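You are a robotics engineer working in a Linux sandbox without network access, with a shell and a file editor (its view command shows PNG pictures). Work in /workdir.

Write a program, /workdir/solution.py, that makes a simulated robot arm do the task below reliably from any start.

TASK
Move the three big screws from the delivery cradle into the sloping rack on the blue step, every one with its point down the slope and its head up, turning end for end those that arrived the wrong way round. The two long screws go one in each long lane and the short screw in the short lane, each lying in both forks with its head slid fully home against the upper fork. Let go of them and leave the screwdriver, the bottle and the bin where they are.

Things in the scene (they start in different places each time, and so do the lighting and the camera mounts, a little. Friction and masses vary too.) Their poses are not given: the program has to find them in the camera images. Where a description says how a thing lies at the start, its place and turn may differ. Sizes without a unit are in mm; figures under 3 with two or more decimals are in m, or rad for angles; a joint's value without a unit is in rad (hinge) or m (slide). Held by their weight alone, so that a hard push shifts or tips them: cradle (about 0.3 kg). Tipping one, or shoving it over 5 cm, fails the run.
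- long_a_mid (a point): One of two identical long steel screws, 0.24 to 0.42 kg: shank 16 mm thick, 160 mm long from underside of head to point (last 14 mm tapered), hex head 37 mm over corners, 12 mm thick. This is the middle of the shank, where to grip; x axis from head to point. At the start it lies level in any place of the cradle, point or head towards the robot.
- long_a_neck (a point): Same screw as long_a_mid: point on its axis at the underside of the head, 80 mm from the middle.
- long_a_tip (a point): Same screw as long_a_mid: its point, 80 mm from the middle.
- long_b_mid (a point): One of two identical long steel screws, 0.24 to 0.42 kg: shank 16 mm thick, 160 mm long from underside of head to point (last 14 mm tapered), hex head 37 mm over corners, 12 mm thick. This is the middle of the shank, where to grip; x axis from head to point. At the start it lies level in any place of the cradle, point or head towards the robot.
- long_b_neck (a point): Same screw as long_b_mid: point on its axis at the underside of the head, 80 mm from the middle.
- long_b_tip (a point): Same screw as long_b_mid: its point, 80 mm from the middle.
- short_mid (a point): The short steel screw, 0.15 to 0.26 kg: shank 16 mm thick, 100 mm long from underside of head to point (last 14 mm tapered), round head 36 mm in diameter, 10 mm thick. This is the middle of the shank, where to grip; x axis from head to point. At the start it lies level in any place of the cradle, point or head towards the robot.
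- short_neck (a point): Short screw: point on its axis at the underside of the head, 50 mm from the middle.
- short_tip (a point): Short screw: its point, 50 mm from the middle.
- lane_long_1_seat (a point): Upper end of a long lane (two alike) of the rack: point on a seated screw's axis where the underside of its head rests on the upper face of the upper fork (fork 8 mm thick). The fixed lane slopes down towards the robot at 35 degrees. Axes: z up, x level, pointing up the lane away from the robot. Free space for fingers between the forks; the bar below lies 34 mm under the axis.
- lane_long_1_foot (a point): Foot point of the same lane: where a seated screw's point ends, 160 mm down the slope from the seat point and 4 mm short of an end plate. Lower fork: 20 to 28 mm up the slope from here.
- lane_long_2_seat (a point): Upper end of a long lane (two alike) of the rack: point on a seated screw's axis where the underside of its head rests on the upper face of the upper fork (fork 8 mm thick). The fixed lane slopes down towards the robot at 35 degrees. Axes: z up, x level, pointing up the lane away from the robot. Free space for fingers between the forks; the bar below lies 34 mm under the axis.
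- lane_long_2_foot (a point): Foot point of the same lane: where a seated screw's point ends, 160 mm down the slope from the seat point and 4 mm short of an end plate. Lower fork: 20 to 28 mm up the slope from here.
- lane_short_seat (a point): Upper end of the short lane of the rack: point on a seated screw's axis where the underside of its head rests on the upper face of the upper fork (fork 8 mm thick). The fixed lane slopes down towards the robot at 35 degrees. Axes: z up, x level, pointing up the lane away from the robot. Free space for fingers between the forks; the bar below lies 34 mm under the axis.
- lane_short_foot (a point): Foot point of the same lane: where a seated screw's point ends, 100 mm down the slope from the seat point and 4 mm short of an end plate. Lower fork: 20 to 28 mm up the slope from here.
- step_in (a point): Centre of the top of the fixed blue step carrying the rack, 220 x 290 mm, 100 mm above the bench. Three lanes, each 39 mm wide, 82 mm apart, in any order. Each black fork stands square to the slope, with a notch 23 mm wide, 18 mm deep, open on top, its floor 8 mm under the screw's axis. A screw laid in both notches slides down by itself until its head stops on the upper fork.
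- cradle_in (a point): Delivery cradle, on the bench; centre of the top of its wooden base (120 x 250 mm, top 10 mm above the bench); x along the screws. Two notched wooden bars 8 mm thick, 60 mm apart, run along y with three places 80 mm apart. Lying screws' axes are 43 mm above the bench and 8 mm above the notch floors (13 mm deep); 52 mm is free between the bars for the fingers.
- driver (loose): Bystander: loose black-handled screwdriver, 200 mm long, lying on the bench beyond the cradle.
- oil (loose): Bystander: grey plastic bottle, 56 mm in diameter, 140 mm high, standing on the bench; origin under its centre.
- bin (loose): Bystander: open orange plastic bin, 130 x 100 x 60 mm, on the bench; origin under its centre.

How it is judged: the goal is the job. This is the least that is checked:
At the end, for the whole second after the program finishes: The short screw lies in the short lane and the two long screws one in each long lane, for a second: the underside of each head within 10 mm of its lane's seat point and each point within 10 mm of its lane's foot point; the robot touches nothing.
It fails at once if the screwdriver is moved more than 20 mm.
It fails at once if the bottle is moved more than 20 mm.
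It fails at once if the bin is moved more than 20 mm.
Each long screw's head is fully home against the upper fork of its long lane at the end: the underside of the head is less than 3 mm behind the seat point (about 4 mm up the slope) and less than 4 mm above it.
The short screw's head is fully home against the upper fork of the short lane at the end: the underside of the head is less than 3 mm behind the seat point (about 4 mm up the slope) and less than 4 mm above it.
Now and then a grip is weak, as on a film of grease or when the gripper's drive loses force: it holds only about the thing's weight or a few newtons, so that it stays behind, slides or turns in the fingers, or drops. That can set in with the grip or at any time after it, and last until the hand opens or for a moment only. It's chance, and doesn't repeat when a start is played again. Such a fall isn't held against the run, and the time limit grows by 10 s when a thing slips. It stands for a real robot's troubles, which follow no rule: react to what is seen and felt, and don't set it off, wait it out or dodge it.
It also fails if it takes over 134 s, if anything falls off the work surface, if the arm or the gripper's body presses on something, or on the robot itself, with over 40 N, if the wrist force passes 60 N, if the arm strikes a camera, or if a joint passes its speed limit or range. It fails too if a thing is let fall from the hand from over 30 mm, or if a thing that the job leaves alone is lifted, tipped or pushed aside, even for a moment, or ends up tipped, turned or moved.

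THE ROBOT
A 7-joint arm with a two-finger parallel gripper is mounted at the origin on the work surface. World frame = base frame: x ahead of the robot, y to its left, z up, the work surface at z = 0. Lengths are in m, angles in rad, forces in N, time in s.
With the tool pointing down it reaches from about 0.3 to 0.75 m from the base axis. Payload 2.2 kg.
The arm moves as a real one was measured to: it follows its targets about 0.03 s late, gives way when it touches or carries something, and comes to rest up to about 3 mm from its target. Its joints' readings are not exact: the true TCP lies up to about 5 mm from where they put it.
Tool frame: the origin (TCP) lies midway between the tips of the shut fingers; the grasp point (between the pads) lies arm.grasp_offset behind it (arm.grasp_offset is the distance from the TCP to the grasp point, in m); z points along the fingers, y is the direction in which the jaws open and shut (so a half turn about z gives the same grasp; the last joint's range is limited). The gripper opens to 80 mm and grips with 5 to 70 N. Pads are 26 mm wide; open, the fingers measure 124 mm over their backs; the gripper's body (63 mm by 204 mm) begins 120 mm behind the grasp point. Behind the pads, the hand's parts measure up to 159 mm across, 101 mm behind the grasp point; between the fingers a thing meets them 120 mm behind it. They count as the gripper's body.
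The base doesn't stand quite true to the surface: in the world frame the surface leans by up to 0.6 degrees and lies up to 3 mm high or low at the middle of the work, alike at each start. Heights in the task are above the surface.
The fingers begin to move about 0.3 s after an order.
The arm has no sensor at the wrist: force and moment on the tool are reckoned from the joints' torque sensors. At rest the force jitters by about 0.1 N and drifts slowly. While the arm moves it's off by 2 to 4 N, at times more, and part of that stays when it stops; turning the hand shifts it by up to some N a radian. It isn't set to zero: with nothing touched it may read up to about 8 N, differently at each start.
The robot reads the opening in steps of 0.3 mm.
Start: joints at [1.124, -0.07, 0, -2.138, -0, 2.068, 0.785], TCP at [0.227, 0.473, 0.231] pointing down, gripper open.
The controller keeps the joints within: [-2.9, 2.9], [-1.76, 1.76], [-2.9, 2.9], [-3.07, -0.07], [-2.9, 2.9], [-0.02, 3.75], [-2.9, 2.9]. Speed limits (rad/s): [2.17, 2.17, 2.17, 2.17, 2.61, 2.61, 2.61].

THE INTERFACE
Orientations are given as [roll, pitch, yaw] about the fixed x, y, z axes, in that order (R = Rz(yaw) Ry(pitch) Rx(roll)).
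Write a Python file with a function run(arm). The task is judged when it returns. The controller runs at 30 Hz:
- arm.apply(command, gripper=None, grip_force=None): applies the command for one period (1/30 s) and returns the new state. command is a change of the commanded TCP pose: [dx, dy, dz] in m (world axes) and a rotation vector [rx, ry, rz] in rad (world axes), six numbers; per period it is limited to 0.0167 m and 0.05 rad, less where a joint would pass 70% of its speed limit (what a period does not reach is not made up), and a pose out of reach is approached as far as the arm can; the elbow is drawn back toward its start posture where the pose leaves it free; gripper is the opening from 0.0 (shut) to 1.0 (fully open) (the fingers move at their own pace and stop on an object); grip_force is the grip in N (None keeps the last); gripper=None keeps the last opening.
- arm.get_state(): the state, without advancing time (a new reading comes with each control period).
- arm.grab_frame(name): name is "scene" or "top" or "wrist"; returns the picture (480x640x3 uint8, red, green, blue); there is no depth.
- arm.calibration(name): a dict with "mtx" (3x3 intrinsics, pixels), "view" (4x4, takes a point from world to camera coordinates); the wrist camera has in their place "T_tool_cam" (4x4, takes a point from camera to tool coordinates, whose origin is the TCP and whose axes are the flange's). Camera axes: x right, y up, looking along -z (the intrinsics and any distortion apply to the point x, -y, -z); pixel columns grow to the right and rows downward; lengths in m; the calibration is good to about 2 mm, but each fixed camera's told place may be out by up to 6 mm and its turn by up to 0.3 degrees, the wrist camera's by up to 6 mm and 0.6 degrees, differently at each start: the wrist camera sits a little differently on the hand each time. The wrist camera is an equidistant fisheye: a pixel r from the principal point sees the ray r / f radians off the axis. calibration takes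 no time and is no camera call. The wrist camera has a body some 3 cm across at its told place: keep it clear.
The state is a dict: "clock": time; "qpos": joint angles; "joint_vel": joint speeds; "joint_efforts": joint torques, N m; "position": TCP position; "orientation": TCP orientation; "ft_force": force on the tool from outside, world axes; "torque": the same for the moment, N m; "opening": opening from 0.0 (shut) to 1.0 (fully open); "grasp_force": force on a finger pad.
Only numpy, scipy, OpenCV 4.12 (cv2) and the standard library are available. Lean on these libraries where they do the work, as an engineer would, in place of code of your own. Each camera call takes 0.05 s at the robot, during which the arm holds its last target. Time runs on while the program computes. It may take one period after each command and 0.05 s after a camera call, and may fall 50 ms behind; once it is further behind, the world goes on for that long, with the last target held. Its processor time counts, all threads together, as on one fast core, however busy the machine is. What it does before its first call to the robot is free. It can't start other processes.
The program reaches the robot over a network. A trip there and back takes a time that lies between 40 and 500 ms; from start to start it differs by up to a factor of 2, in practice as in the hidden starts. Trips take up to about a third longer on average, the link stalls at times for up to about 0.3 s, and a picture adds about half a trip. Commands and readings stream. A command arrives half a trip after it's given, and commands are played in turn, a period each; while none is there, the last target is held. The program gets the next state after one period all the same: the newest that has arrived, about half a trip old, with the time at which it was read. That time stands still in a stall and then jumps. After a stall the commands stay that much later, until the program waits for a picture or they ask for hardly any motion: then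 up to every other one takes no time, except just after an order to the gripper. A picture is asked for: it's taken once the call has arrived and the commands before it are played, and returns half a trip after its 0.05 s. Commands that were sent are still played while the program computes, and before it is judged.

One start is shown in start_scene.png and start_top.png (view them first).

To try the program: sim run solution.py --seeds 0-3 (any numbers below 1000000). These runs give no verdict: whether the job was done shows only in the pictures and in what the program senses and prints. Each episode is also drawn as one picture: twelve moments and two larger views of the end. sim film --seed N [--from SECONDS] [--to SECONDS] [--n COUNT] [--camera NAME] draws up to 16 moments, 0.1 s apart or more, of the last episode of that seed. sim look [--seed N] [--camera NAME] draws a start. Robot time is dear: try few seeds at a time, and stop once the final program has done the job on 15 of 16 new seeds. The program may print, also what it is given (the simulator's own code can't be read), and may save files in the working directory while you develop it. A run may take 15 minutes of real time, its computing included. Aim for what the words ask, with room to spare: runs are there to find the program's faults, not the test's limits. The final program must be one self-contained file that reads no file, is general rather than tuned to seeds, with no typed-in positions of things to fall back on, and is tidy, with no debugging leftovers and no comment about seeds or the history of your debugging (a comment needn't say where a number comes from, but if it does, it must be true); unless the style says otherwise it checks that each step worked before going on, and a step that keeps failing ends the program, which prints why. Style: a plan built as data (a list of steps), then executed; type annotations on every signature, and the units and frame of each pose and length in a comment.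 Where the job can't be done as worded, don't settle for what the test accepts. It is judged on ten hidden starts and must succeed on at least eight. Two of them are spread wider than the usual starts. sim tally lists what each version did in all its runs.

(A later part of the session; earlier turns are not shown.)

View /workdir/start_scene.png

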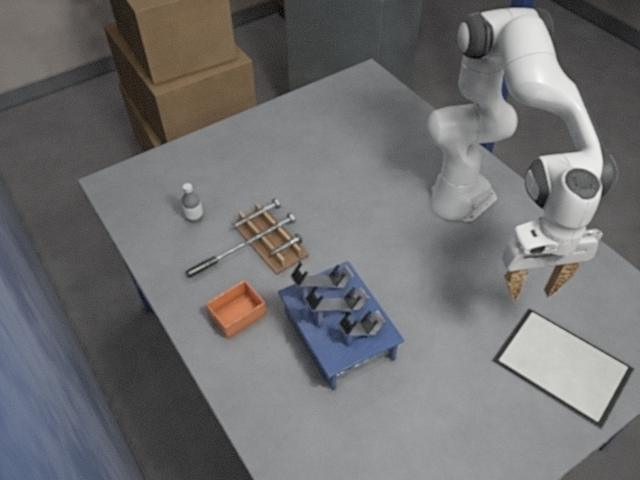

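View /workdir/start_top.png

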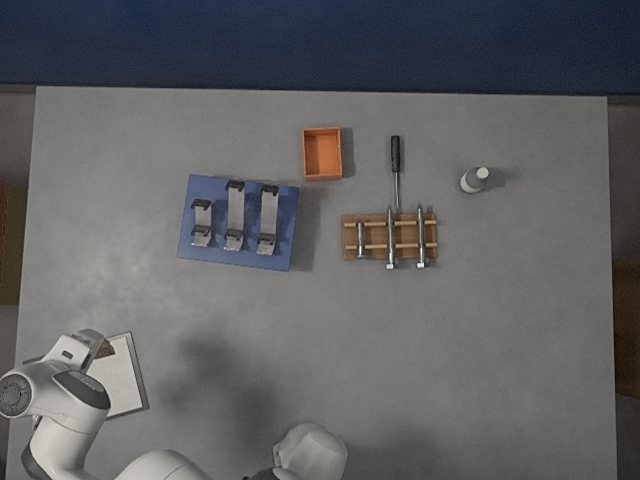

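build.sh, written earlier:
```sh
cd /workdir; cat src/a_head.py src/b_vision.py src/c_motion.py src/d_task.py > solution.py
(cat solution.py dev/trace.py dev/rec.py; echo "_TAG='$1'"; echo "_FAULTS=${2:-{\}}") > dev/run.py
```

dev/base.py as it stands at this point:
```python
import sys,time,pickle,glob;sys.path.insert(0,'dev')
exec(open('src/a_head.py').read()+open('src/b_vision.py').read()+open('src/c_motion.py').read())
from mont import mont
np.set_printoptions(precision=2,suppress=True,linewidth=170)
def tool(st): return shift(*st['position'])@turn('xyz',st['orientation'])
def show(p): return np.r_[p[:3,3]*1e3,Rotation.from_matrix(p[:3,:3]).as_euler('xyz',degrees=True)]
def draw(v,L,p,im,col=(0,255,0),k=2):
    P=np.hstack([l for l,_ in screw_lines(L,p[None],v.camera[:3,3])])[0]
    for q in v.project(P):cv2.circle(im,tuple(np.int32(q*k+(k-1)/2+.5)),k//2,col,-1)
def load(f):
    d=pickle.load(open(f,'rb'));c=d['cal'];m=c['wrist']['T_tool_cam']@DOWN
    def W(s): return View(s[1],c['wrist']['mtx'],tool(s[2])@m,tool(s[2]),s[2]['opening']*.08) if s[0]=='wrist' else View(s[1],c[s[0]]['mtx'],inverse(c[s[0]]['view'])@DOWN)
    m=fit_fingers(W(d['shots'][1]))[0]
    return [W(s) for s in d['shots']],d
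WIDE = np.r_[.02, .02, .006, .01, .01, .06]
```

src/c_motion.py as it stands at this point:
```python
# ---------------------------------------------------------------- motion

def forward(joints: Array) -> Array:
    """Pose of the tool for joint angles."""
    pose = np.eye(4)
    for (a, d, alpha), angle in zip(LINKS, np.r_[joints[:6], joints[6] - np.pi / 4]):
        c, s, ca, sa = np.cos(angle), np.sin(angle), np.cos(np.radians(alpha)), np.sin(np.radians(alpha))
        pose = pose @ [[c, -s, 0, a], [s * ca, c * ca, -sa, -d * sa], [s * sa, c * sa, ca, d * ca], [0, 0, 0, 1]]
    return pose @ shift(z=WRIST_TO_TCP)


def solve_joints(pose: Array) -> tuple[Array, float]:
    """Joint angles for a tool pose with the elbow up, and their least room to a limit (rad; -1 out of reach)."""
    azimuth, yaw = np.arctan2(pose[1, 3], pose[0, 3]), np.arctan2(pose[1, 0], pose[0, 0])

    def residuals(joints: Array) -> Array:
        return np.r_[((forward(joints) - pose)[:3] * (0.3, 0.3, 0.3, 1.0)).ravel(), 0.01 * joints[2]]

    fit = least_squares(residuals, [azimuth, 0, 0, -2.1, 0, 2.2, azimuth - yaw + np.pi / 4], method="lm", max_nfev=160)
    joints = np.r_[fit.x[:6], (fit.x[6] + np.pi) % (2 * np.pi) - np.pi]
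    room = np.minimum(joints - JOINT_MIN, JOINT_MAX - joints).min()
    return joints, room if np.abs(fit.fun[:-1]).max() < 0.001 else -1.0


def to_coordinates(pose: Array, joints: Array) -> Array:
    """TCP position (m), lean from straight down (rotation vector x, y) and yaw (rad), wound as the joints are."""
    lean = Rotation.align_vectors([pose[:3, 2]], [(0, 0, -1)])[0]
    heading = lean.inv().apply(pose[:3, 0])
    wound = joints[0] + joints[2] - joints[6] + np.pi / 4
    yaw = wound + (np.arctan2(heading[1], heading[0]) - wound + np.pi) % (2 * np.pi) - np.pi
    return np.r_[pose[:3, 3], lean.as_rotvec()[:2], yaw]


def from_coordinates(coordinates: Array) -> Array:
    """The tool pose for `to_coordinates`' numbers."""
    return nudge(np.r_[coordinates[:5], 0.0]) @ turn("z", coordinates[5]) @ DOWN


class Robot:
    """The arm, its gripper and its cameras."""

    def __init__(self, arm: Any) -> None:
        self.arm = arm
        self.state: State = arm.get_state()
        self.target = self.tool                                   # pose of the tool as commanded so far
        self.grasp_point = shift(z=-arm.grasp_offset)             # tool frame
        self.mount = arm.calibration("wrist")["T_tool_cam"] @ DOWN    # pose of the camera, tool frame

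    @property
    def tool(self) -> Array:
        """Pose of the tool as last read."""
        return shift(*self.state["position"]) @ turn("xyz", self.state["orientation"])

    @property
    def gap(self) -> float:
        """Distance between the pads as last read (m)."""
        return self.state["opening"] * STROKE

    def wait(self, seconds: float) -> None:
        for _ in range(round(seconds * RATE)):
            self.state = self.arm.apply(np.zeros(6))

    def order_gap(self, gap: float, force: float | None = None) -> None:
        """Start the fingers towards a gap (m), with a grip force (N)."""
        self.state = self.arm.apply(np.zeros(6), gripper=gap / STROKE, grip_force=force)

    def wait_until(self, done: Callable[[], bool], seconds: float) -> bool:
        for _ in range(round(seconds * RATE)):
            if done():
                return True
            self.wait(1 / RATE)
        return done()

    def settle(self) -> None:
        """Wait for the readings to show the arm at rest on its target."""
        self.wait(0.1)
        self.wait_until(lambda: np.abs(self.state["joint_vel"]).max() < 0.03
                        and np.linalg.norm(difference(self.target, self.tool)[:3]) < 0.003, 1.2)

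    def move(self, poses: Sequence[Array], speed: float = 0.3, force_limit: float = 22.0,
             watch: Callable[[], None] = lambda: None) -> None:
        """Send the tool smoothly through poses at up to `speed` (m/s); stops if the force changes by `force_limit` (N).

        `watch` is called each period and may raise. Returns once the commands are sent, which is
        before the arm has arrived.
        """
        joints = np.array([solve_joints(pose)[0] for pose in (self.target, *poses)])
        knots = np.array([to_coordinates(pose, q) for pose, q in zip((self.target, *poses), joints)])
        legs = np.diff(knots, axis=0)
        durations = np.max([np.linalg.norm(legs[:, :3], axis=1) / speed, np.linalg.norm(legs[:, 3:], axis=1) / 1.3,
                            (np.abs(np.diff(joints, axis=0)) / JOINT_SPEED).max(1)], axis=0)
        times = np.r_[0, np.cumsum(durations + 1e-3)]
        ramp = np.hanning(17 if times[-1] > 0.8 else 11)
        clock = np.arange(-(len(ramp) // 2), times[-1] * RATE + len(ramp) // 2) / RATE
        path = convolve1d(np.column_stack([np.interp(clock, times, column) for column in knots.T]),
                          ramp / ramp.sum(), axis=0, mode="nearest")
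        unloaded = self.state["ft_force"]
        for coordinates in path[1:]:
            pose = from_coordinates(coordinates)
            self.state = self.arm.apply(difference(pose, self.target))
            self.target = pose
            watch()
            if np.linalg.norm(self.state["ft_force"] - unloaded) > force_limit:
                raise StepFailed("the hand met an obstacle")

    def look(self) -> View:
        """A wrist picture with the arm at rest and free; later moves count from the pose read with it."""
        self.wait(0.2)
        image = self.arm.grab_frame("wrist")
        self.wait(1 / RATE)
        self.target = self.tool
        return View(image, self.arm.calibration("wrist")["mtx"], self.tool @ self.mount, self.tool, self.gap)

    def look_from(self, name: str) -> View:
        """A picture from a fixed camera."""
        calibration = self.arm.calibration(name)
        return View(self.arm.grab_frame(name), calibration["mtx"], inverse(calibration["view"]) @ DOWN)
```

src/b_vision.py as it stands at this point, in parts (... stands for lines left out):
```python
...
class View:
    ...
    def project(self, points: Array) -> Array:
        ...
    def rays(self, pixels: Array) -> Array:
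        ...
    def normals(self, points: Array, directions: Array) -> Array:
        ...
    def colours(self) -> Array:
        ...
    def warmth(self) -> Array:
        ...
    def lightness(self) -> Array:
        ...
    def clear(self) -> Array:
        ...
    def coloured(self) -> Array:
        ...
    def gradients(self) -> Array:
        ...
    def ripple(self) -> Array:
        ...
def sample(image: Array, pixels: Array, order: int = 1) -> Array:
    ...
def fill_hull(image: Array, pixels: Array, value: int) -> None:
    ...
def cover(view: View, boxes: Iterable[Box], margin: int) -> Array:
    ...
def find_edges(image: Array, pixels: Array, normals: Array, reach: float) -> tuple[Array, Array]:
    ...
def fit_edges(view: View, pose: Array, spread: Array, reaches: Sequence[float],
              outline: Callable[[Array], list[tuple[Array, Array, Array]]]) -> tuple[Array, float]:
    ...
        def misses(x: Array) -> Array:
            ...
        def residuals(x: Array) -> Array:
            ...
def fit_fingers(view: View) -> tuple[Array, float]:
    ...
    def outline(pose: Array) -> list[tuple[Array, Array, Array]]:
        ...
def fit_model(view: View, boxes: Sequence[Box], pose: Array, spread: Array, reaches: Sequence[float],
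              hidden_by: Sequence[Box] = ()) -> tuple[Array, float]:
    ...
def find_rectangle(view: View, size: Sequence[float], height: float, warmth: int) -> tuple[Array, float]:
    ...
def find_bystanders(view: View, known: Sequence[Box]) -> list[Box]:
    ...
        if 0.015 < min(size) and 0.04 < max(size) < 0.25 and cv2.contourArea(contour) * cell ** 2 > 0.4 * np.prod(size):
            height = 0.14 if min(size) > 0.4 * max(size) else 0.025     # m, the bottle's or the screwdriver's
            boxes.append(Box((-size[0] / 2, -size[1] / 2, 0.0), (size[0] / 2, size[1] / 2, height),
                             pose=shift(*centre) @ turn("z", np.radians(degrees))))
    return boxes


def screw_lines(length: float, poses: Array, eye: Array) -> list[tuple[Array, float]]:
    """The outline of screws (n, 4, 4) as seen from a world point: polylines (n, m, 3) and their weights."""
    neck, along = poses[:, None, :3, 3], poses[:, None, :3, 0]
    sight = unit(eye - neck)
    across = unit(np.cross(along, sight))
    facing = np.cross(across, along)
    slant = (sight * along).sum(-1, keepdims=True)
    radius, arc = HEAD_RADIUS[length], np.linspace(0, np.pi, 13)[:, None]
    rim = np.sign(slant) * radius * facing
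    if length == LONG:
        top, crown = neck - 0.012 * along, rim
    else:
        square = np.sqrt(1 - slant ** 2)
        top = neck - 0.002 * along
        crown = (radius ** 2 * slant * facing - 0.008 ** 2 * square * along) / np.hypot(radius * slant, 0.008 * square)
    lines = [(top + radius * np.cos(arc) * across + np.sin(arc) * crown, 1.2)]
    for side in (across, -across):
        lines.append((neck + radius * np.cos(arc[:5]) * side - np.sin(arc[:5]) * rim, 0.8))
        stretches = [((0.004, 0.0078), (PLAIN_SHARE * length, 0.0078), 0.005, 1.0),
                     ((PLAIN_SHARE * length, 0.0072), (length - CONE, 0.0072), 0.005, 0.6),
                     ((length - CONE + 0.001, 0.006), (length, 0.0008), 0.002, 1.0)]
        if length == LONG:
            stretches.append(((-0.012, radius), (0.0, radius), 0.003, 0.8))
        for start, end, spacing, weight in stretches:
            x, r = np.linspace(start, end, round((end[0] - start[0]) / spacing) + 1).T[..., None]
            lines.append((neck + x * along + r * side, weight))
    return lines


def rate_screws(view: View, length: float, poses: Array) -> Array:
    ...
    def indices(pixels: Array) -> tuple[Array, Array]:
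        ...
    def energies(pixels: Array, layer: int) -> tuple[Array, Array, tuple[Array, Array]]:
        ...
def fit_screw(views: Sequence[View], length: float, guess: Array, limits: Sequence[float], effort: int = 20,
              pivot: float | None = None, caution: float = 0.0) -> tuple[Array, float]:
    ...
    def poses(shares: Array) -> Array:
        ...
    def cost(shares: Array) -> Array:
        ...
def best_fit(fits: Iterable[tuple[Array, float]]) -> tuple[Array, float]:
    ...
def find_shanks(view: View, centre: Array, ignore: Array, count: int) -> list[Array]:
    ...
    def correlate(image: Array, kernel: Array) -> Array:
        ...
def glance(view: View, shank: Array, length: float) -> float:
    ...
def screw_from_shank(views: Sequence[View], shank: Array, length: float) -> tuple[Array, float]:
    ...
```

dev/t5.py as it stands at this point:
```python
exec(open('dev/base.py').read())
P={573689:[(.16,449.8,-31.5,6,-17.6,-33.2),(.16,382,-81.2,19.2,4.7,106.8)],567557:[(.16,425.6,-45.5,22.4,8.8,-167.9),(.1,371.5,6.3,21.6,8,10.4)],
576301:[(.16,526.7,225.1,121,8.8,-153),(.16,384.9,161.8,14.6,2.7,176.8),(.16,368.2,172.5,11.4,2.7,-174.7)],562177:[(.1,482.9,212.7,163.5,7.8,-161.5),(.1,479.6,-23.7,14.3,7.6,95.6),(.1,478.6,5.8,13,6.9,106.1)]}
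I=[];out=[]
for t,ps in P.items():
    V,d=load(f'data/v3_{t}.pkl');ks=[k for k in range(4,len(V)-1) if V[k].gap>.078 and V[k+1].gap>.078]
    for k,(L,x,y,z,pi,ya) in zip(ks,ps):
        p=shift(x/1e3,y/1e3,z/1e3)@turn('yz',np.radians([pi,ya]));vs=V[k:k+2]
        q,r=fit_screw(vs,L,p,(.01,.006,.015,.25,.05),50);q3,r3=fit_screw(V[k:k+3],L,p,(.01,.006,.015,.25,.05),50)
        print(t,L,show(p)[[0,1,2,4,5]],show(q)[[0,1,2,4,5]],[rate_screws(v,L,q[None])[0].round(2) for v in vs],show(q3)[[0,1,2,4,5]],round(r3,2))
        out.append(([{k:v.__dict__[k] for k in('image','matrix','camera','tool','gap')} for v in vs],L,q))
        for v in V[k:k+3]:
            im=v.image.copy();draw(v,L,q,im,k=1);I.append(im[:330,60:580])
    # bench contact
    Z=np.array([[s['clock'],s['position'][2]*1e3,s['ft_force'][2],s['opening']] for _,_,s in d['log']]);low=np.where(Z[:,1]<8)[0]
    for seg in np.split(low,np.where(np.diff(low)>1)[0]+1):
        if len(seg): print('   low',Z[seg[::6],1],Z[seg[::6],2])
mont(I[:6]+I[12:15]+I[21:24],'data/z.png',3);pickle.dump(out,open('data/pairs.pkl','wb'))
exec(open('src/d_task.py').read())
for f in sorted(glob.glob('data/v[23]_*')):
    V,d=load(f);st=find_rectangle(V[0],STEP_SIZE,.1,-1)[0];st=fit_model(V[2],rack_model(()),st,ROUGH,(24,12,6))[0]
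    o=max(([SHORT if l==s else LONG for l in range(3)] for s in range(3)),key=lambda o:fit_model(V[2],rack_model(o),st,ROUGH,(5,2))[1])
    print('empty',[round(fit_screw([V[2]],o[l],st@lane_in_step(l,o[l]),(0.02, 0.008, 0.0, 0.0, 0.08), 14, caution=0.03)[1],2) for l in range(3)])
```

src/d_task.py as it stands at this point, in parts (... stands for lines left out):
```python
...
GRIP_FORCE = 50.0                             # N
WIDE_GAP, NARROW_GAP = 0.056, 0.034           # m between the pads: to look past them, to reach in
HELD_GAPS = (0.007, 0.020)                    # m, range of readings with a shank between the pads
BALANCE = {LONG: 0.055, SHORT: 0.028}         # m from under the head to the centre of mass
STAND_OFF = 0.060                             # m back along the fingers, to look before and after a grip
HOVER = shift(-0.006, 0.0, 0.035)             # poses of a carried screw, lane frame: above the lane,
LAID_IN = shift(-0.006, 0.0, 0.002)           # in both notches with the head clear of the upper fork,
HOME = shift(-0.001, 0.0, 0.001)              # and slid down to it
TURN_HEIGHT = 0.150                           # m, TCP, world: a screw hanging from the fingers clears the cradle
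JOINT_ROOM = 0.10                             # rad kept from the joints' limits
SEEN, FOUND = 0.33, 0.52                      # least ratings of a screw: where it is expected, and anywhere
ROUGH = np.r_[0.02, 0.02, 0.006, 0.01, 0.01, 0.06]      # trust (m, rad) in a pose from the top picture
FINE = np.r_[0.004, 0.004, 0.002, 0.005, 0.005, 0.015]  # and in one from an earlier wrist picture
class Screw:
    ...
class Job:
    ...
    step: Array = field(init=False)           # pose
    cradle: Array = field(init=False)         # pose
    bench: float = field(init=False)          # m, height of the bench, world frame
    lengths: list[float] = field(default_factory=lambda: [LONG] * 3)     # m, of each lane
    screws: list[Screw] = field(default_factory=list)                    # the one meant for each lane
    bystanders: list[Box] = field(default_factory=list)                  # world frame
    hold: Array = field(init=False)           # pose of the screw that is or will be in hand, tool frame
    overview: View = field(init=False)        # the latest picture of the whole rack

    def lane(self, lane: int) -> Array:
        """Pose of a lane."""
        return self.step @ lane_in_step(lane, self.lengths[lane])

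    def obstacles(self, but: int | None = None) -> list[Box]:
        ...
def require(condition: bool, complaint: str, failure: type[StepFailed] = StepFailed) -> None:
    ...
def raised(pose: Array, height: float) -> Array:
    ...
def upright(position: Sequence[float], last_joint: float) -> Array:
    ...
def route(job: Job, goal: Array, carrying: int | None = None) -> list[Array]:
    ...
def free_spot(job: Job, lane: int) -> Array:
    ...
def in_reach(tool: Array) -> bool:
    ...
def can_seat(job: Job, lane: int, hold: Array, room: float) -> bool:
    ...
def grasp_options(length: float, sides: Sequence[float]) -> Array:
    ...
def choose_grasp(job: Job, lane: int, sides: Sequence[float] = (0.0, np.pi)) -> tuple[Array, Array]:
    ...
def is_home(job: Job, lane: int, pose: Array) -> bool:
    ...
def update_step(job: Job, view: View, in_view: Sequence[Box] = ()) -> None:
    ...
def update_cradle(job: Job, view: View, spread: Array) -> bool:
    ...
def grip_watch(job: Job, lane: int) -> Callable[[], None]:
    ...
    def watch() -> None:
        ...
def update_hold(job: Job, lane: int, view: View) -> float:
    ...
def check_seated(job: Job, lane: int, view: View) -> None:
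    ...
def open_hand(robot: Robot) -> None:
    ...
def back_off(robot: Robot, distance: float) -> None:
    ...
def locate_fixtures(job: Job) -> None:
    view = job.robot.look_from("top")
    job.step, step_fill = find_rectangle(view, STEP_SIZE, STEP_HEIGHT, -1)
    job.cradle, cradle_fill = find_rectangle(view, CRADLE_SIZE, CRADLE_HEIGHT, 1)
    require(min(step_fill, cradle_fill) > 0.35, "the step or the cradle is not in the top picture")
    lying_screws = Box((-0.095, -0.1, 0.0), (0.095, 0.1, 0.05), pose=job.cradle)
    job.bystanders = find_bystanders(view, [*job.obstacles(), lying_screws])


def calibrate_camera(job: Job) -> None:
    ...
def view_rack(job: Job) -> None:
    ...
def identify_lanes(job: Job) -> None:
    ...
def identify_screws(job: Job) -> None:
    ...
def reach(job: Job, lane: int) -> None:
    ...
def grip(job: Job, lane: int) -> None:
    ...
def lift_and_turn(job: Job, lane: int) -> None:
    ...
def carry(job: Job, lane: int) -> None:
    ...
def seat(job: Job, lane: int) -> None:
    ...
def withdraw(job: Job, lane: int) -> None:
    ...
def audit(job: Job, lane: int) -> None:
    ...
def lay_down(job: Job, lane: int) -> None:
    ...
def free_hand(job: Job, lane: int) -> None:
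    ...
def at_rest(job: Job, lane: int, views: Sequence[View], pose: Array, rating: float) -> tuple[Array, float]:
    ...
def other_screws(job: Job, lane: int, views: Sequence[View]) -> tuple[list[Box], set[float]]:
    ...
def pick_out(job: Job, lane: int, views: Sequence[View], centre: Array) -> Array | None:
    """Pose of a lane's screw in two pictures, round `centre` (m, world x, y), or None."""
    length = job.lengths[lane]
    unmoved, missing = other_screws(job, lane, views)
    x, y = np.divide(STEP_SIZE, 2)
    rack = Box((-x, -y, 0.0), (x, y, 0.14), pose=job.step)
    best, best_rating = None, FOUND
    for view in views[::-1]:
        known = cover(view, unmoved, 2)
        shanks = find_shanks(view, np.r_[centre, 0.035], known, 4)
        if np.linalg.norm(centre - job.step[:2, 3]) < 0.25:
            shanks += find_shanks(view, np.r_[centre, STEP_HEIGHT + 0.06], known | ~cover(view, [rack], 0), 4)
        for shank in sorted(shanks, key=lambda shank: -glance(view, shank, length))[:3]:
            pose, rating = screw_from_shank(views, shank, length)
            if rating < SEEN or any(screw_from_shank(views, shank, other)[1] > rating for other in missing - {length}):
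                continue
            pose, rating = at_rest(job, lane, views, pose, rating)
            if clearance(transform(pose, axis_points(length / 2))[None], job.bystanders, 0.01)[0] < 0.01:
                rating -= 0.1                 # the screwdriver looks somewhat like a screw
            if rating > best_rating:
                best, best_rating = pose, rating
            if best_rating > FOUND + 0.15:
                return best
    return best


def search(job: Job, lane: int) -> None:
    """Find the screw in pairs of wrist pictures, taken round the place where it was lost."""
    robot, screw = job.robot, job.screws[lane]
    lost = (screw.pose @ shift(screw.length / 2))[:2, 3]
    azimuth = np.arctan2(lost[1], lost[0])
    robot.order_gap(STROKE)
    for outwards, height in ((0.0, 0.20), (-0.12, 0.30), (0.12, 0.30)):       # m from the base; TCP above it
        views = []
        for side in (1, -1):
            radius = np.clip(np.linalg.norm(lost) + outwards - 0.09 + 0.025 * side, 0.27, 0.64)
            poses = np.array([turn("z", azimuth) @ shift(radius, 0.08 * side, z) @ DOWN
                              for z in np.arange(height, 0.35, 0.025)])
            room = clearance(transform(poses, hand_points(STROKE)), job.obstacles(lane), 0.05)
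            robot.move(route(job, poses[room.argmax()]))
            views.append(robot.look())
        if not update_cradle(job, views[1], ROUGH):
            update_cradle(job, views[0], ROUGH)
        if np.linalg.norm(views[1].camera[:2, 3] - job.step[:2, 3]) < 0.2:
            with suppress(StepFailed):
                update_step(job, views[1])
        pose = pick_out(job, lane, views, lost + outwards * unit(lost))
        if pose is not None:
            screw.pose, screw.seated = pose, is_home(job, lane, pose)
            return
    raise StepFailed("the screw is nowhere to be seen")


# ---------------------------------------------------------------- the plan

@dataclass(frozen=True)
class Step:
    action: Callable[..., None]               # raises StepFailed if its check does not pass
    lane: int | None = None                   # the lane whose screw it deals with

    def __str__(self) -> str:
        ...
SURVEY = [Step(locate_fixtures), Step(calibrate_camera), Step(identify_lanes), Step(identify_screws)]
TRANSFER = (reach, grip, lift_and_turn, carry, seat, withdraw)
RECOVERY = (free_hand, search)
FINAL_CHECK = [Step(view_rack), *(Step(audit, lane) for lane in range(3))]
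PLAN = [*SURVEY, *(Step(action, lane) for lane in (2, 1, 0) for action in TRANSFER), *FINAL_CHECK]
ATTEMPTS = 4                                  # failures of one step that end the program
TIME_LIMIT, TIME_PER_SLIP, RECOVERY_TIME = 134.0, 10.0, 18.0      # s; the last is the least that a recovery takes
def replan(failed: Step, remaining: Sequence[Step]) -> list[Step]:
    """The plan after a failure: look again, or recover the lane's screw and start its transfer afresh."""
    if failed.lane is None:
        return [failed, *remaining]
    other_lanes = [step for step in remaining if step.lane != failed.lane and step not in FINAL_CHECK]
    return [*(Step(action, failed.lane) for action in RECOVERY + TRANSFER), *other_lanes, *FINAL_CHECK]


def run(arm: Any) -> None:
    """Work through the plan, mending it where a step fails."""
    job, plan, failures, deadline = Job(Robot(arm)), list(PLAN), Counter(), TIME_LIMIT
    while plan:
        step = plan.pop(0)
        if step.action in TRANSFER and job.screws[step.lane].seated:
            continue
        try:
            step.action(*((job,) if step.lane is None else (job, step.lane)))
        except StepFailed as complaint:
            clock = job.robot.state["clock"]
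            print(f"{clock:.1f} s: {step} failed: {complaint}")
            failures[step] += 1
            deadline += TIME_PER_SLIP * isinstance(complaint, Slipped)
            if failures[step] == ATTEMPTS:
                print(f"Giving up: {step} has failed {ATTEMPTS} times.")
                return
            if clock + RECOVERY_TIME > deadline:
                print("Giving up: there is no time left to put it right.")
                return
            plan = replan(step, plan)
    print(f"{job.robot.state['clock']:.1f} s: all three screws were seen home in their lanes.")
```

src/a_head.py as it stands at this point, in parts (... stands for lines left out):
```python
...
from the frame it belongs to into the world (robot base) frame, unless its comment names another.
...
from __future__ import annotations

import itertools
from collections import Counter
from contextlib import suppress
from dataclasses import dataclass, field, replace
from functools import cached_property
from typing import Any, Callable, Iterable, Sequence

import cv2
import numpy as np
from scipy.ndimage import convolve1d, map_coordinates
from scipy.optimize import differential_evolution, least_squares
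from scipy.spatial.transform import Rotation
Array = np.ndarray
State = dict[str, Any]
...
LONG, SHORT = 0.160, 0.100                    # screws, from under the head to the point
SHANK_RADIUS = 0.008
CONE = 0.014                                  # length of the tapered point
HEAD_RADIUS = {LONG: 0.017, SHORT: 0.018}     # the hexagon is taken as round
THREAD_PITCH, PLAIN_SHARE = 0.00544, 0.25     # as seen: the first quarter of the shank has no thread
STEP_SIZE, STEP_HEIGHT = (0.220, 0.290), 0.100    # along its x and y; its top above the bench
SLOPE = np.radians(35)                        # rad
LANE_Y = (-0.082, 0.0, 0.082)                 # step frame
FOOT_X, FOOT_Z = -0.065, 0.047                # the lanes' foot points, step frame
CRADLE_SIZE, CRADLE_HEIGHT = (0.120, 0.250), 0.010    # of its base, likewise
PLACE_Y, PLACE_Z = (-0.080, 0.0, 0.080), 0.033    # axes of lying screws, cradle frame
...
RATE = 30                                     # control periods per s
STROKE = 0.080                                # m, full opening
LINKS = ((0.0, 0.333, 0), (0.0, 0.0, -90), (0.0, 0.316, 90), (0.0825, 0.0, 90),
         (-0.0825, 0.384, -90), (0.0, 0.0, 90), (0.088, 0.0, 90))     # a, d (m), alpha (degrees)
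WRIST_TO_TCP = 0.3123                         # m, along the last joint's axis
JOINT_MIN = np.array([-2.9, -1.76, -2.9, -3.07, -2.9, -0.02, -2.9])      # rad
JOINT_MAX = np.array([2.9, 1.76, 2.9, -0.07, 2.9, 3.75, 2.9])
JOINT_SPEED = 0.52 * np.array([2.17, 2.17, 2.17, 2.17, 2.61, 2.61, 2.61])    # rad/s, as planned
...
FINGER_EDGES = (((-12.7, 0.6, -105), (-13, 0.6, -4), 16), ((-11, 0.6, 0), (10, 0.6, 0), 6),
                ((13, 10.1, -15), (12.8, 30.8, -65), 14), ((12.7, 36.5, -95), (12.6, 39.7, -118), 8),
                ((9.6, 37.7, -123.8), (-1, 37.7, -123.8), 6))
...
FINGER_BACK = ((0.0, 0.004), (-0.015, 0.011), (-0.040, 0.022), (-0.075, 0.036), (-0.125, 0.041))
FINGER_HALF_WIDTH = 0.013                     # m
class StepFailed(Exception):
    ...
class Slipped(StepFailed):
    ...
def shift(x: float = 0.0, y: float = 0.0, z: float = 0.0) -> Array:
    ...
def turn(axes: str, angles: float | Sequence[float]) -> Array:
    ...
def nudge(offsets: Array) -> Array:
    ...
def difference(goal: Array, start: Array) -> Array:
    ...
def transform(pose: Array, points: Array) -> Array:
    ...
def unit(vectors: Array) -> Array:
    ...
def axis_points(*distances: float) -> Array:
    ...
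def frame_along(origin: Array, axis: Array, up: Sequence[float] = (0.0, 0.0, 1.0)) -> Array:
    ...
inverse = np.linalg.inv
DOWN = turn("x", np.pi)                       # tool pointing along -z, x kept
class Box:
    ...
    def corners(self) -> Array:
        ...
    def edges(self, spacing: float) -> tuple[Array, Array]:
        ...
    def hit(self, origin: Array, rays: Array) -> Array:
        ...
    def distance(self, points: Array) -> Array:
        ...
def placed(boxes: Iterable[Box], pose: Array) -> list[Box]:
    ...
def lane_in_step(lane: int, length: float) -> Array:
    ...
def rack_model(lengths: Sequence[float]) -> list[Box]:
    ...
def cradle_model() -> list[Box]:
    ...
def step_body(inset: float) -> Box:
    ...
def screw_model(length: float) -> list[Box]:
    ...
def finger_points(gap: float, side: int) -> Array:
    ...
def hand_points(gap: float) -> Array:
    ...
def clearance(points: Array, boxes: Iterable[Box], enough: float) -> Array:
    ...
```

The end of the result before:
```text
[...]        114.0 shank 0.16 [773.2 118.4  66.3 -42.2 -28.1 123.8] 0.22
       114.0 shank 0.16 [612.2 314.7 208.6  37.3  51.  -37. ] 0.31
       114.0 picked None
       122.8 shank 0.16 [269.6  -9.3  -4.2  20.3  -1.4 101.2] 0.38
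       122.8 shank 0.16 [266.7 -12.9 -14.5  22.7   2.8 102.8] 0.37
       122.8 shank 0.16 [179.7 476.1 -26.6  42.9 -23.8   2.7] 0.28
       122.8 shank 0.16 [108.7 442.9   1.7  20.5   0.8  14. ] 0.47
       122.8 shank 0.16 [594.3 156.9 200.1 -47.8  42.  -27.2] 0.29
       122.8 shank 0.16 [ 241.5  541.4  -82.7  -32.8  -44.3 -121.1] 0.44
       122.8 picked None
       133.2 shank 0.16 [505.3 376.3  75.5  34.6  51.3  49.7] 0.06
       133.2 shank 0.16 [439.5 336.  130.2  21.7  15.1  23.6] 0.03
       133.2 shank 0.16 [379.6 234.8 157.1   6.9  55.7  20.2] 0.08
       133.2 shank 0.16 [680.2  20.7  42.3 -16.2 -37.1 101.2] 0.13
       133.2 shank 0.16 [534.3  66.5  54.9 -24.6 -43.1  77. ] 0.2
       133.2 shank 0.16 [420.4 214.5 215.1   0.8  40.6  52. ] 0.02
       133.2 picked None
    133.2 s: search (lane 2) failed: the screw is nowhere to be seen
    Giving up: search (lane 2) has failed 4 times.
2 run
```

```bash
cd /workdir; sim film --seed 13 --from 21 --to 24.5 --n 12 --camera scene; ls data/v6*
```

```bash
cd /workdir; ls -t pics | head -3; cp pics/$(ls -t pics | grep 'film_.*_13.png' | head -1) data/z2.png; cp pics/$(ls -t pics | grep 'part.*_13.png' | head -1) data/z.png
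```

View /workdir/data/z.png

View /workdir/data/z2.png

```text
picture: /workdir/pics/part_1_13.png
ls: cannot access 'data/v6*': No such file or directory
```

```text
part_1_13.png
film_43_13.png
film_43_12.png
```

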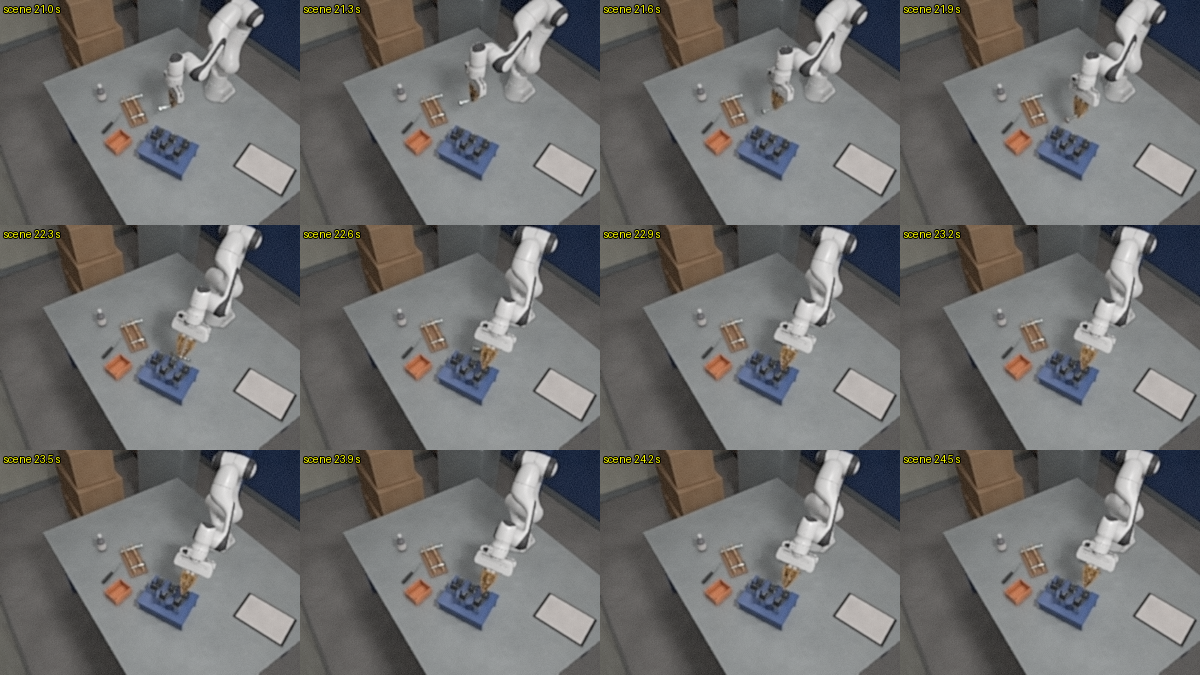

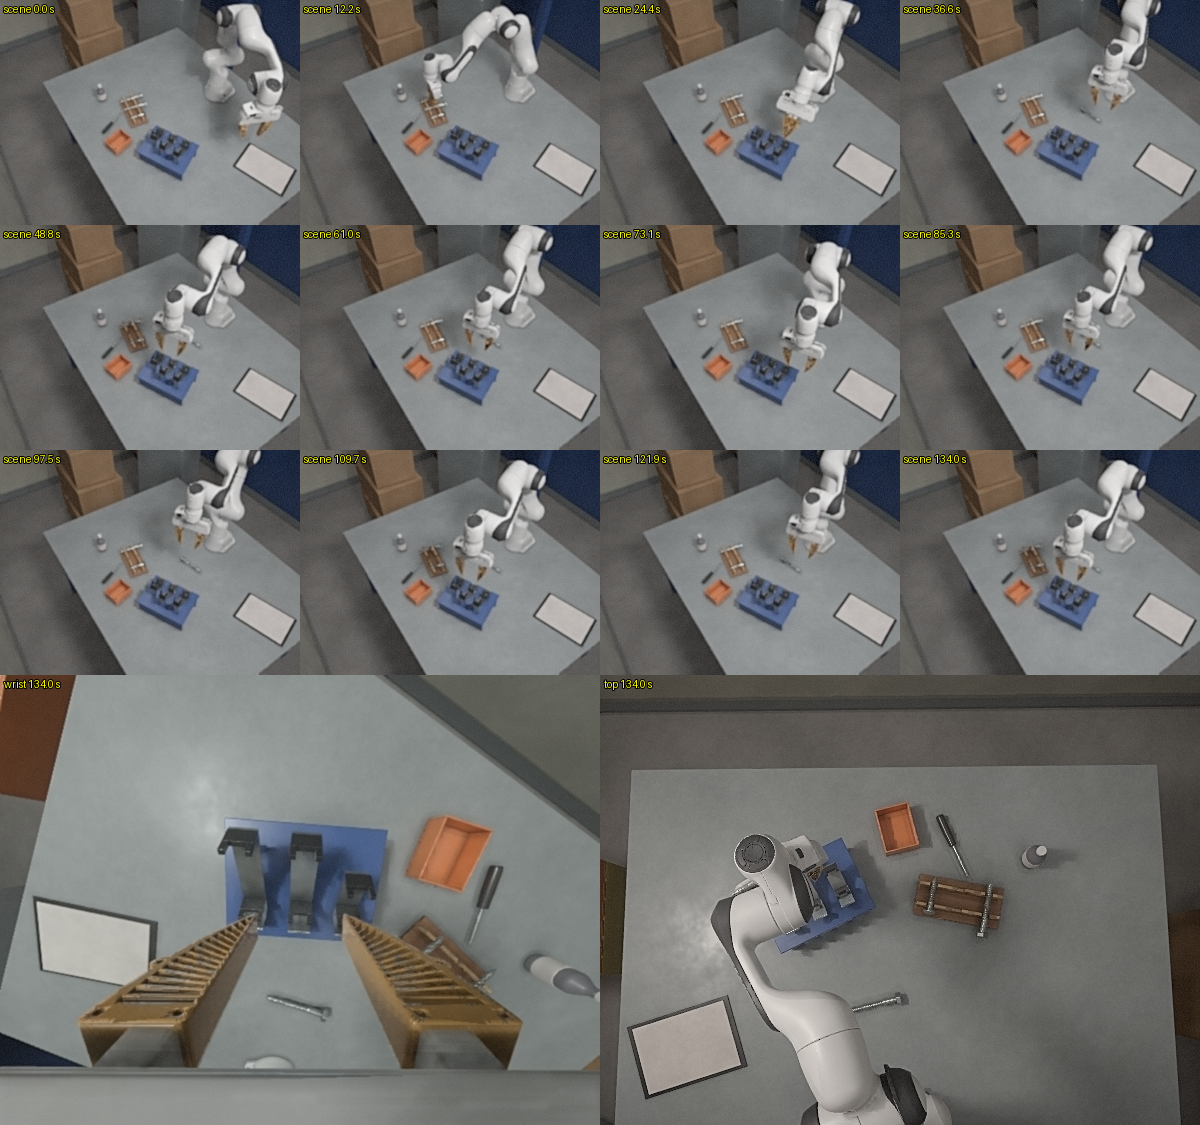

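```bash
cd /workdir; python3 - <<'E'
def rep(a,b):
    global s
    assert a in s,a
    s=s.replace(a,b)
s=open('src/c_motion.py').read()
a=s.index("def forward");b=s.index("def solve_joints")
s=s[:a]+'''def link_poses(joints: Array) -> list[Array]:
    """Poses of the base, the seven joints and the tool, for joint angles (rad)."""
    poses = [np.eye(4)]
    for (a, d, alpha), angle in zip(LINKS, np.r_[joints[:6], joints[6] - np.pi / 4]):
        c, s, ca, sa = np.cos(angle), np.sin(angle), np.cos(np.radians(alpha)), np.sin(np.radians(alpha))
        poses.append(poses[-1] @ [[c, -s, 0, a], [s * ca, c * ca, -sa, -d * sa], [s * sa, c * sa, ca, d * ca], [0, 0, 0, 1]])
    return [*poses, poses[-1] @ shift(z=WRIST_TO_TCP)]


def arm_model(joints: Array) -> list[Box]:
    """Generous blocks round the arm at these joint angles (rad), world frame."""
    origins = [pose[:3, 3] for pose in link_poses(joints)]
    return [Box((-0.08,) * 3, (0.08,) * 3, pose=shift(*point))
            for start, end in itertools.pairwise(origins) for point in np.linspace(start, end, 4)]


'''+s[b:]
rep("((forward(joints) - pose)[:3]","((link_poses(joints)[-1] - pose)[:3]")
rep('''        poses.append(poses[-1] @ [[c, -s, 0, a], [s * ca, c * ca, -sa, -d * sa], [s * sa, c * sa, ca, d * ca], [0, 0, 0, 1]])
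''','''        link = [[c, -s, 0, a], [s * ca, c * ca, -sa, -d * sa], [s * sa, c * sa, ca, d * ca], [0, 0, 0, 1]]
        poses.append(poses[-1] @ link)
''')
rep("        self.grasp_point =","        self.parked = self.tool                                   # pose of the tool at the start\n        self.grasp_point =")
open('src/c_motion.py','w').write(s)
s=open('src/b_vision.py').read()
rep("def screw_lines(",'''def find_newcomers(before: View, after: View, known: Sequence[Box], count: int) -> list[Array]:
    """Places within reach (m, world x, y) where a fixed camera sees most new edges, apart from known blocks."""
    cell = 0.004                              # m
    x, y = np.meshgrid(np.arange(0.0, 0.85, cell), np.arange(-0.75, 0.75, cell), indexing="ij")
    old, new = (view.gradients[0][..., 2] for view in (before, after))
    fresh = (new > 3 * cv2.dilate(old, np.ones((3, 3))) + 4.0 ** 2) & ~cover(after, known, 3)
    fresh = sample(np.float32(fresh), after.project(np.dstack([x, y, np.full_like(x, 0.03)])))
    density, places = cv2.GaussianBlur(fresh, (0, 0), 8) * (np.hypot(x, y) < 0.85), []
    for _ in range(count):
        _, peak, _, (column, row) = cv2.minMaxLoc(density)
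        if peak > 0.02:
            places.append(np.array([x[row, column], y[row, column]]))
        cv2.circle(density, (column, row), 30, 0, -1)
    return places


def screw_lines(''')
open('src/b_vision.py','w').write(s)
s=open('src/d_task.py').read()
rep("    overview: View","    first_top: View = field(init=False)       # the top camera's picture of the untouched scene\n    overview: View")
rep('''    view = job.robot.look_from("top")
    job.step''','''    view = job.first_top = job.robot.look_from("top")
    job.step''')
rep('''        for shank in sorted(shanks, key=lambda shank: -glance(view, shank, length))[:3]:
''','''        promise = np.array([glance(view, shank, length) for shank in shanks])
        for shank in [shanks[i] for i in np.argsort(-promise)[:3] if promise[i] > 0.12]:
''')
a=s.index("def search");b=s.index("# ---------------------------------------------------------------- the plan")
s=s[:a]+'''def likely_places(job: Job, lane: int) -> Iterator[Array]:
    """Where to look for a screw (m, world x, y): where it was lost, then where the top camera sees something new."""
    robot, screw = job.robot, job.screws[lane]
    yield (screw.pose @ shift(screw.length / 2))[:2, 3]
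    robot.move(route(job, robot.parked))
    robot.settle()
    known = arm_model(robot.state["qpos"])
    for other in job.screws[:lane] + job.screws[lane + 1:]:
        known += placed(screw_model(other.length), other.pose)
    yield from find_newcomers(job.first_top, robot.look_from("top"), known, 2)


def look_round(job: Job, lane: int, place: Array) -> list[View]:
    """Wrist pictures of a place (m, world x, y) from its left and its right."""
    views, azimuth = [], np.arctan2(place[1], place[0])
    for side in (1, -1):
        radius = np.clip(np.linalg.norm(place) - 0.09 + 0.02 * side, 0.25, 0.64)      # m, TCP from the base's axis
        poses = np.array([turn("z", azimuth) @ shift(radius, 0.075 * side, z) @ DOWN
                          for z in np.arange(0.22, 0.35, 0.025)])
        room = clearance(transform(poses, hand_points(STROKE)), job.obstacles(lane), 0.05)
        job.robot.move(route(job, poses[room.argmax()]))
        views.append(job.robot.look())
    return views


def search(job: Job, lane: int) -> None:
    """Find the screw again, and whatever it may have shifted as it fell."""
    screw = job.screws[lane]
    job.robot.order_gap(STROKE)
    for place in likely_places(job, lane):
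        left, right = views = look_round(job, lane, place)
        if not update_cradle(job, right, ROUGH):
            update_cradle(job, left, ROUGH)
        if np.linalg.norm(right.camera[:2, 3] - job.step[:2, 3]) < 0.2:
            with suppress(StepFailed):
                update_step(job, right)
        pose = pick_out(job, lane, views, place)
        if pose is not None:
            screw.pose, screw.seated = pose, is_home(job, lane, pose)
            return
    raise StepFailed("the screw is nowhere to be seen")


'''+s[b:]
a=s.index("def run(")
s=s[:a]+'''def run(arm: Any) -> None:
    """Work through the plan, mending it where a step fails."""
    job, plan, failures, deadline = Job(Robot(arm)), list(PLAN), Counter(), TIME_LIMIT

    def short_of_time() -> bool:
        return job.robot.state["clock"] + RECOVERY_TIME > deadline

    while plan:
        step = plan.pop(0)
        if step.action in TRANSFER and job.screws[step.lane].seated:
            continue
        if step in FINAL_CHECK and short_of_time():
            print("Each screw was seen home as it was let go; there is no time for a last check.")
            return
        try:
            step.action(*((job,) if step.lane is None else (job, step.lane)))
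        except StepFailed as complaint:
            print(f"{job.robot.state['clock']:.1f} s: {step} failed: {complaint}")
            failures[step] += 1
            deadline += TIME_PER_SLIP * isinstance(complaint, Slipped)
            if failures[step] == ATTEMPTS:
                print(f"Giving up: {step} has failed {ATTEMPTS} times.")
                return
            if short_of_time():
                print("Giving up: there is no time left to put it right.")
                return
            plan = replan(step, plan)
    print(f"{job.robot.state['clock']:.1f} s: all three screws were seen home in their lanes.")
'''
open('src/d_task.py','w').write(s)
s=open('src/a_head.py').read()
rep("Iterable, Sequence","Iterable, Iterator, Sequence")
open('src/a_head.py','w').write(s)
open('dev/trace.py','a').write("_wrap('find_newcomers',lambda r,*a:_log('newcomers',r))\n")
E
python3 - <<'E'
exec(open('/workdir/dev/base.py').read().replace("'src","'/workdir/src").replace("'dev'","'/workdir/dev'"))
for r in(.25,.27):
  for z in(.0,.22): print(r,z,solve_joints(shift(r,.075,z)@DOWN))
E
bash dev/build.sh v7 "{573908:{1:(7.6,'drop',.3)},557765:{2:(8.6,'drop',.3)},567564:{1:(7.4,'drop',.3)}}"; sim run dev/run.py --seeds 13,15,11 | grep -v -e drawn -e ' hold 0.0 '
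```

```text
0.25 0.0 (array([ 0.29, -0.29, -0.  , -3.15, -0.  ,  2.87,  1.08]), np.float64(-0.08465271770338445))
0.25 0.22 (array([ 0.29, -0.98,  0.  , -2.88, -0.  ,  1.9 ,  1.08]), np.float64(0.19081513753251977))
0.27 0.0 (array([ 0.27, -0.23, -0.  , -3.1 ,  0.  ,  2.87,  1.06]), np.float64(-0.025785088886217))
0.27 0.22 (array([ 0.27, -0.9 ,  0.  , -2.84, -0.  ,  1.94,  1.06]), np.float64(0.23097260344190662))
seed 13: ran (93.37 s, 9.86 s of it while the program computed)
  peaks (forces smoothed over 0.04 s; joint_speed as a share of its limit): {'wrist_N': 7.37, 'joint_speed': 0.62}
  printed:
    tag 573908
       11.9 grasp 2 0.16 hold [ 78.  -18.9   0.  180. ] tool [ 550.6 -185.3   22.8  180.     0.5  168.7] rating 0.75
       19.8 hold 0.019 [0.59, 0.16, 0.34, 0.56, 0.89, 0.47, 0.22] [74.6 -0.7 13.9]
    19.8 s: lift_and_turn (lane 2) failed: the screw has slipped in the fingers
       FAULT drop 21.1 [0.41 0.02 0.17]
       22.5 laid
       29.6 shank 0.16 [440.7   5.7  11.4 -10.7   3.3 161.9] 0.62
       29.6 shank 0.16 [441.4   7.1 -47.4 -13.5 -33.3 163.5] 0.52
       29.6 shank 0.16 [339.1  15.4 -47.4  13.  -33.5  -1.5] 0.32
       29.6 shank 0.16 [440.1   5.2  13.9  11.5   4.  161.6] 0.62
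       29.6 shank 0.16 [439.8  -3.1 -32.3  15.1 -20.5 158. ] 0.52
       29.6 picked [440.    6.2  15.5  -0.    3.5 161.9]
       29.6 home 2 False [356.8 226.  -18.7 -47.6] 0.34 rack 0.86
       35.9 grasp 2 0.16 hold [ 54.   -9.9   0.  180. ] tool [ 385.2   22.8    2.  -180.    -3.5  -17. ] rating 0.65
       50.0 home 2 True [ 0.1  1.   0.  -0.2] 0.93 rack 0.83
       54.2 grasp 1 0.16 hold [ 78.  -18.9   0.  180. ] tool [ 537.6 -263.8   23.8  180.     0.8  169.8] rating 0.91
       70.5 home 1 True [-0.5 -0.5 -0.  -0.2] 0.97 rack 0.91
       74.2 grasp 0 0.1 hold [ 42.  -18.9   0.  180. ] tool [ 569.  -108.    22.9  180.     0.7  168.4] rating 0.7
       89.2 home 0 True [-0.3 -0.   0.  -1.1] 0.65 rack 0.78
       91.6 home 0 True [ 0.6 -0.8  0.   0.4] 0.79 rack 0.91
       91.6 home 1 True [ 0.9 -0.6  0.  -0.3] 0.89 rack 0.92
       91.6 home 2 True [ 0.5  0.   0.  -0. ] 0.81 rack 0.92
    91.6 s: all three screws were seen home in their lanes.
seed 15: ran (118.8 s, 13.2 s of it while the program computed)
  peaks (forces smoothed over 0.04 s; joint_speed as a share of its limit): {'wrist_N': 8.73, 'joint_speed': 0.6}
  printed:
    tag 557765
       12.6 grasp 2 0.16 hold [ 74.  -18.9   0.  180. ] tool [ 572.2    9.1   23.4 -180.     0.5 -163.9] rating 0.76
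       31.9 home 2 True [-1.   1.1 -0.   0.1] 0.95 rack 0.79
       38.2 grasp 1 0.16 hold [ 74.  -18.9   0.  180. ] tool [ 594.5  -67.9   23.1 -180.     0.6 -164. ] rating 0.74
       FAULT drop 48.4 [0.38 0.02 0.15]
    49.7 s: carry (lane 1) failed: the screw has left the fingers
       56.9 shank 0.16 [323.5 -31.7 -56.1   9.5 -35.9  75.5] 0.29
       56.9 shank 0.16 [344.1  79.   42.5 -20.1  27.2 -97.2] 0.26
       56.9 picked None
       62.6 newcomers [array([0.34, 0.06]), array([ 0.34, -0.06])]
       67.9 shank 0.16 [340.   63.4  24.    1.7   7.4 -88.9] 0.66
       67.9 shank 0.16 [341.2  57.4  -7.7   1.1   8.2 -90.1] 0.64
       67.9 shank 0.16 [383.4 155.5  85.7  38.6  25.9   3. ] 0.11
       67.9 shank 0.16 [339.8  64.4  19.    2.2   5.8 -88.8] 0.66
       67.9 shank 0.16 [339.8  65.4  18.   -0.7   5.1 -88.7] 0.65
       67.9 shank 0.16 [ 586.5 -213.1  -31.1  -27.4  -14.5  110.5] 0.2
       67.9 picked [340.9  65.1  15.6  -0.    3.6 -89.6]
       67.9 home 1 False [253.7 254.7 -90.   97.8] 0.2 rack 0.74
       75.8 grasp 1 0.16 hold [ 54.   -9.9   0.  180. ] tool [341.4  12.3   2.4 180.   -3.6  89.8] rating 0.83
       93.2 home 1 True [-0.1  1.1  0.   0.4] 0.81 rack 0.79
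       97.1 grasp 0 0.1 hold [-46.  -18.9   0.    0. ] tool [ 618.3 -145.3   23.3  180.    -0.    15.4] rating 0.83
       112.9 home 0 True [-2.7  1.4 -0.  -0.1] 0.76 rack 0.6
       116.9 home 0 True [ 0.3  1.2 -0.   0.1] 0.79 rack 0.87
       116.9 home 1 True [ 0.8  0.9 -0.   0. ] 0.84 rack 0.88
       116.9 home 2 True [-0.   0.4  0.   0.3] 0.9 rack 0.87
    116.9 s: all three screws were seen home in their lanes.
seed 11: ran (94.27 s, 6.8 s of it while the program computed)
  peaks (forces smoothed over 0.04 s; joint_speed as a share of its limit): {'wrist_N': 6.86, 'joint_speed': 0.63}
  printed:
    tag 567564
       11.9 grasp 2 0.16 hold [ 74.  -18.9   0.  180. ] tool [ 554.9 -198.8   22.6  180.     0.2  135.3] rating 0.92
       FAULT drop 20.9 [ 0.34 -0.1   0.15]
    22.1 s: carry (lane 2) failed: the screw has left the fingers
       28.7 shank 0.16 [ 285.9 -102.7   16.    12.1    3.2   65.9] 0.72
       28.7 picked [ 285.9 -103.    15.9    0.     3.5   66.2]
       28.7 home 2 False [ 398.4  311.    11.6 -110.5] 0.47 rack 0.83
       33.3 grasp 2 0.16 hold [ 54.   -6.9   0.  180. ] tool [ 305.4  -52.4    5.8  168.    -3.5 -113.7] rating 1.1
       48.5 home 2 True [0.5 0.2 0.  1.3] 0.66 rack 0.88
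       53.0 grasp 1 0.1 hold [ 46.  -18.9   0.  180. ] tool [ 445.8 -315.4   22.6  180.     0.1  135.4] rating 0.82
       69.9 home 1 True [-0.6 -0.1  0.  -0.3] 0.76 rack 0.86
       74.5 grasp 0 0.16 hold [ 78.  -18.9   0.  180. ] tool [ 500.8 -258.2   22.7  180.     0.3  135.3] rating 0.95
       90.2 home 0 True [ 0.  0. -0.  0.] 0.84 rack 0.89
       92.5 home 0 True [0.3 0.7 0.  0.1] 0.68 rack 0.89
       92.5 home 1 True [ 0.  0.  0. -0.] 0.59 rack 0.89
       92.5 home 2 True [ 0.5  0.5 -0.  -0.3] 0.54 rack 0.89
    92.5 s: all three screws were seen home in their lanes.
3 run
```

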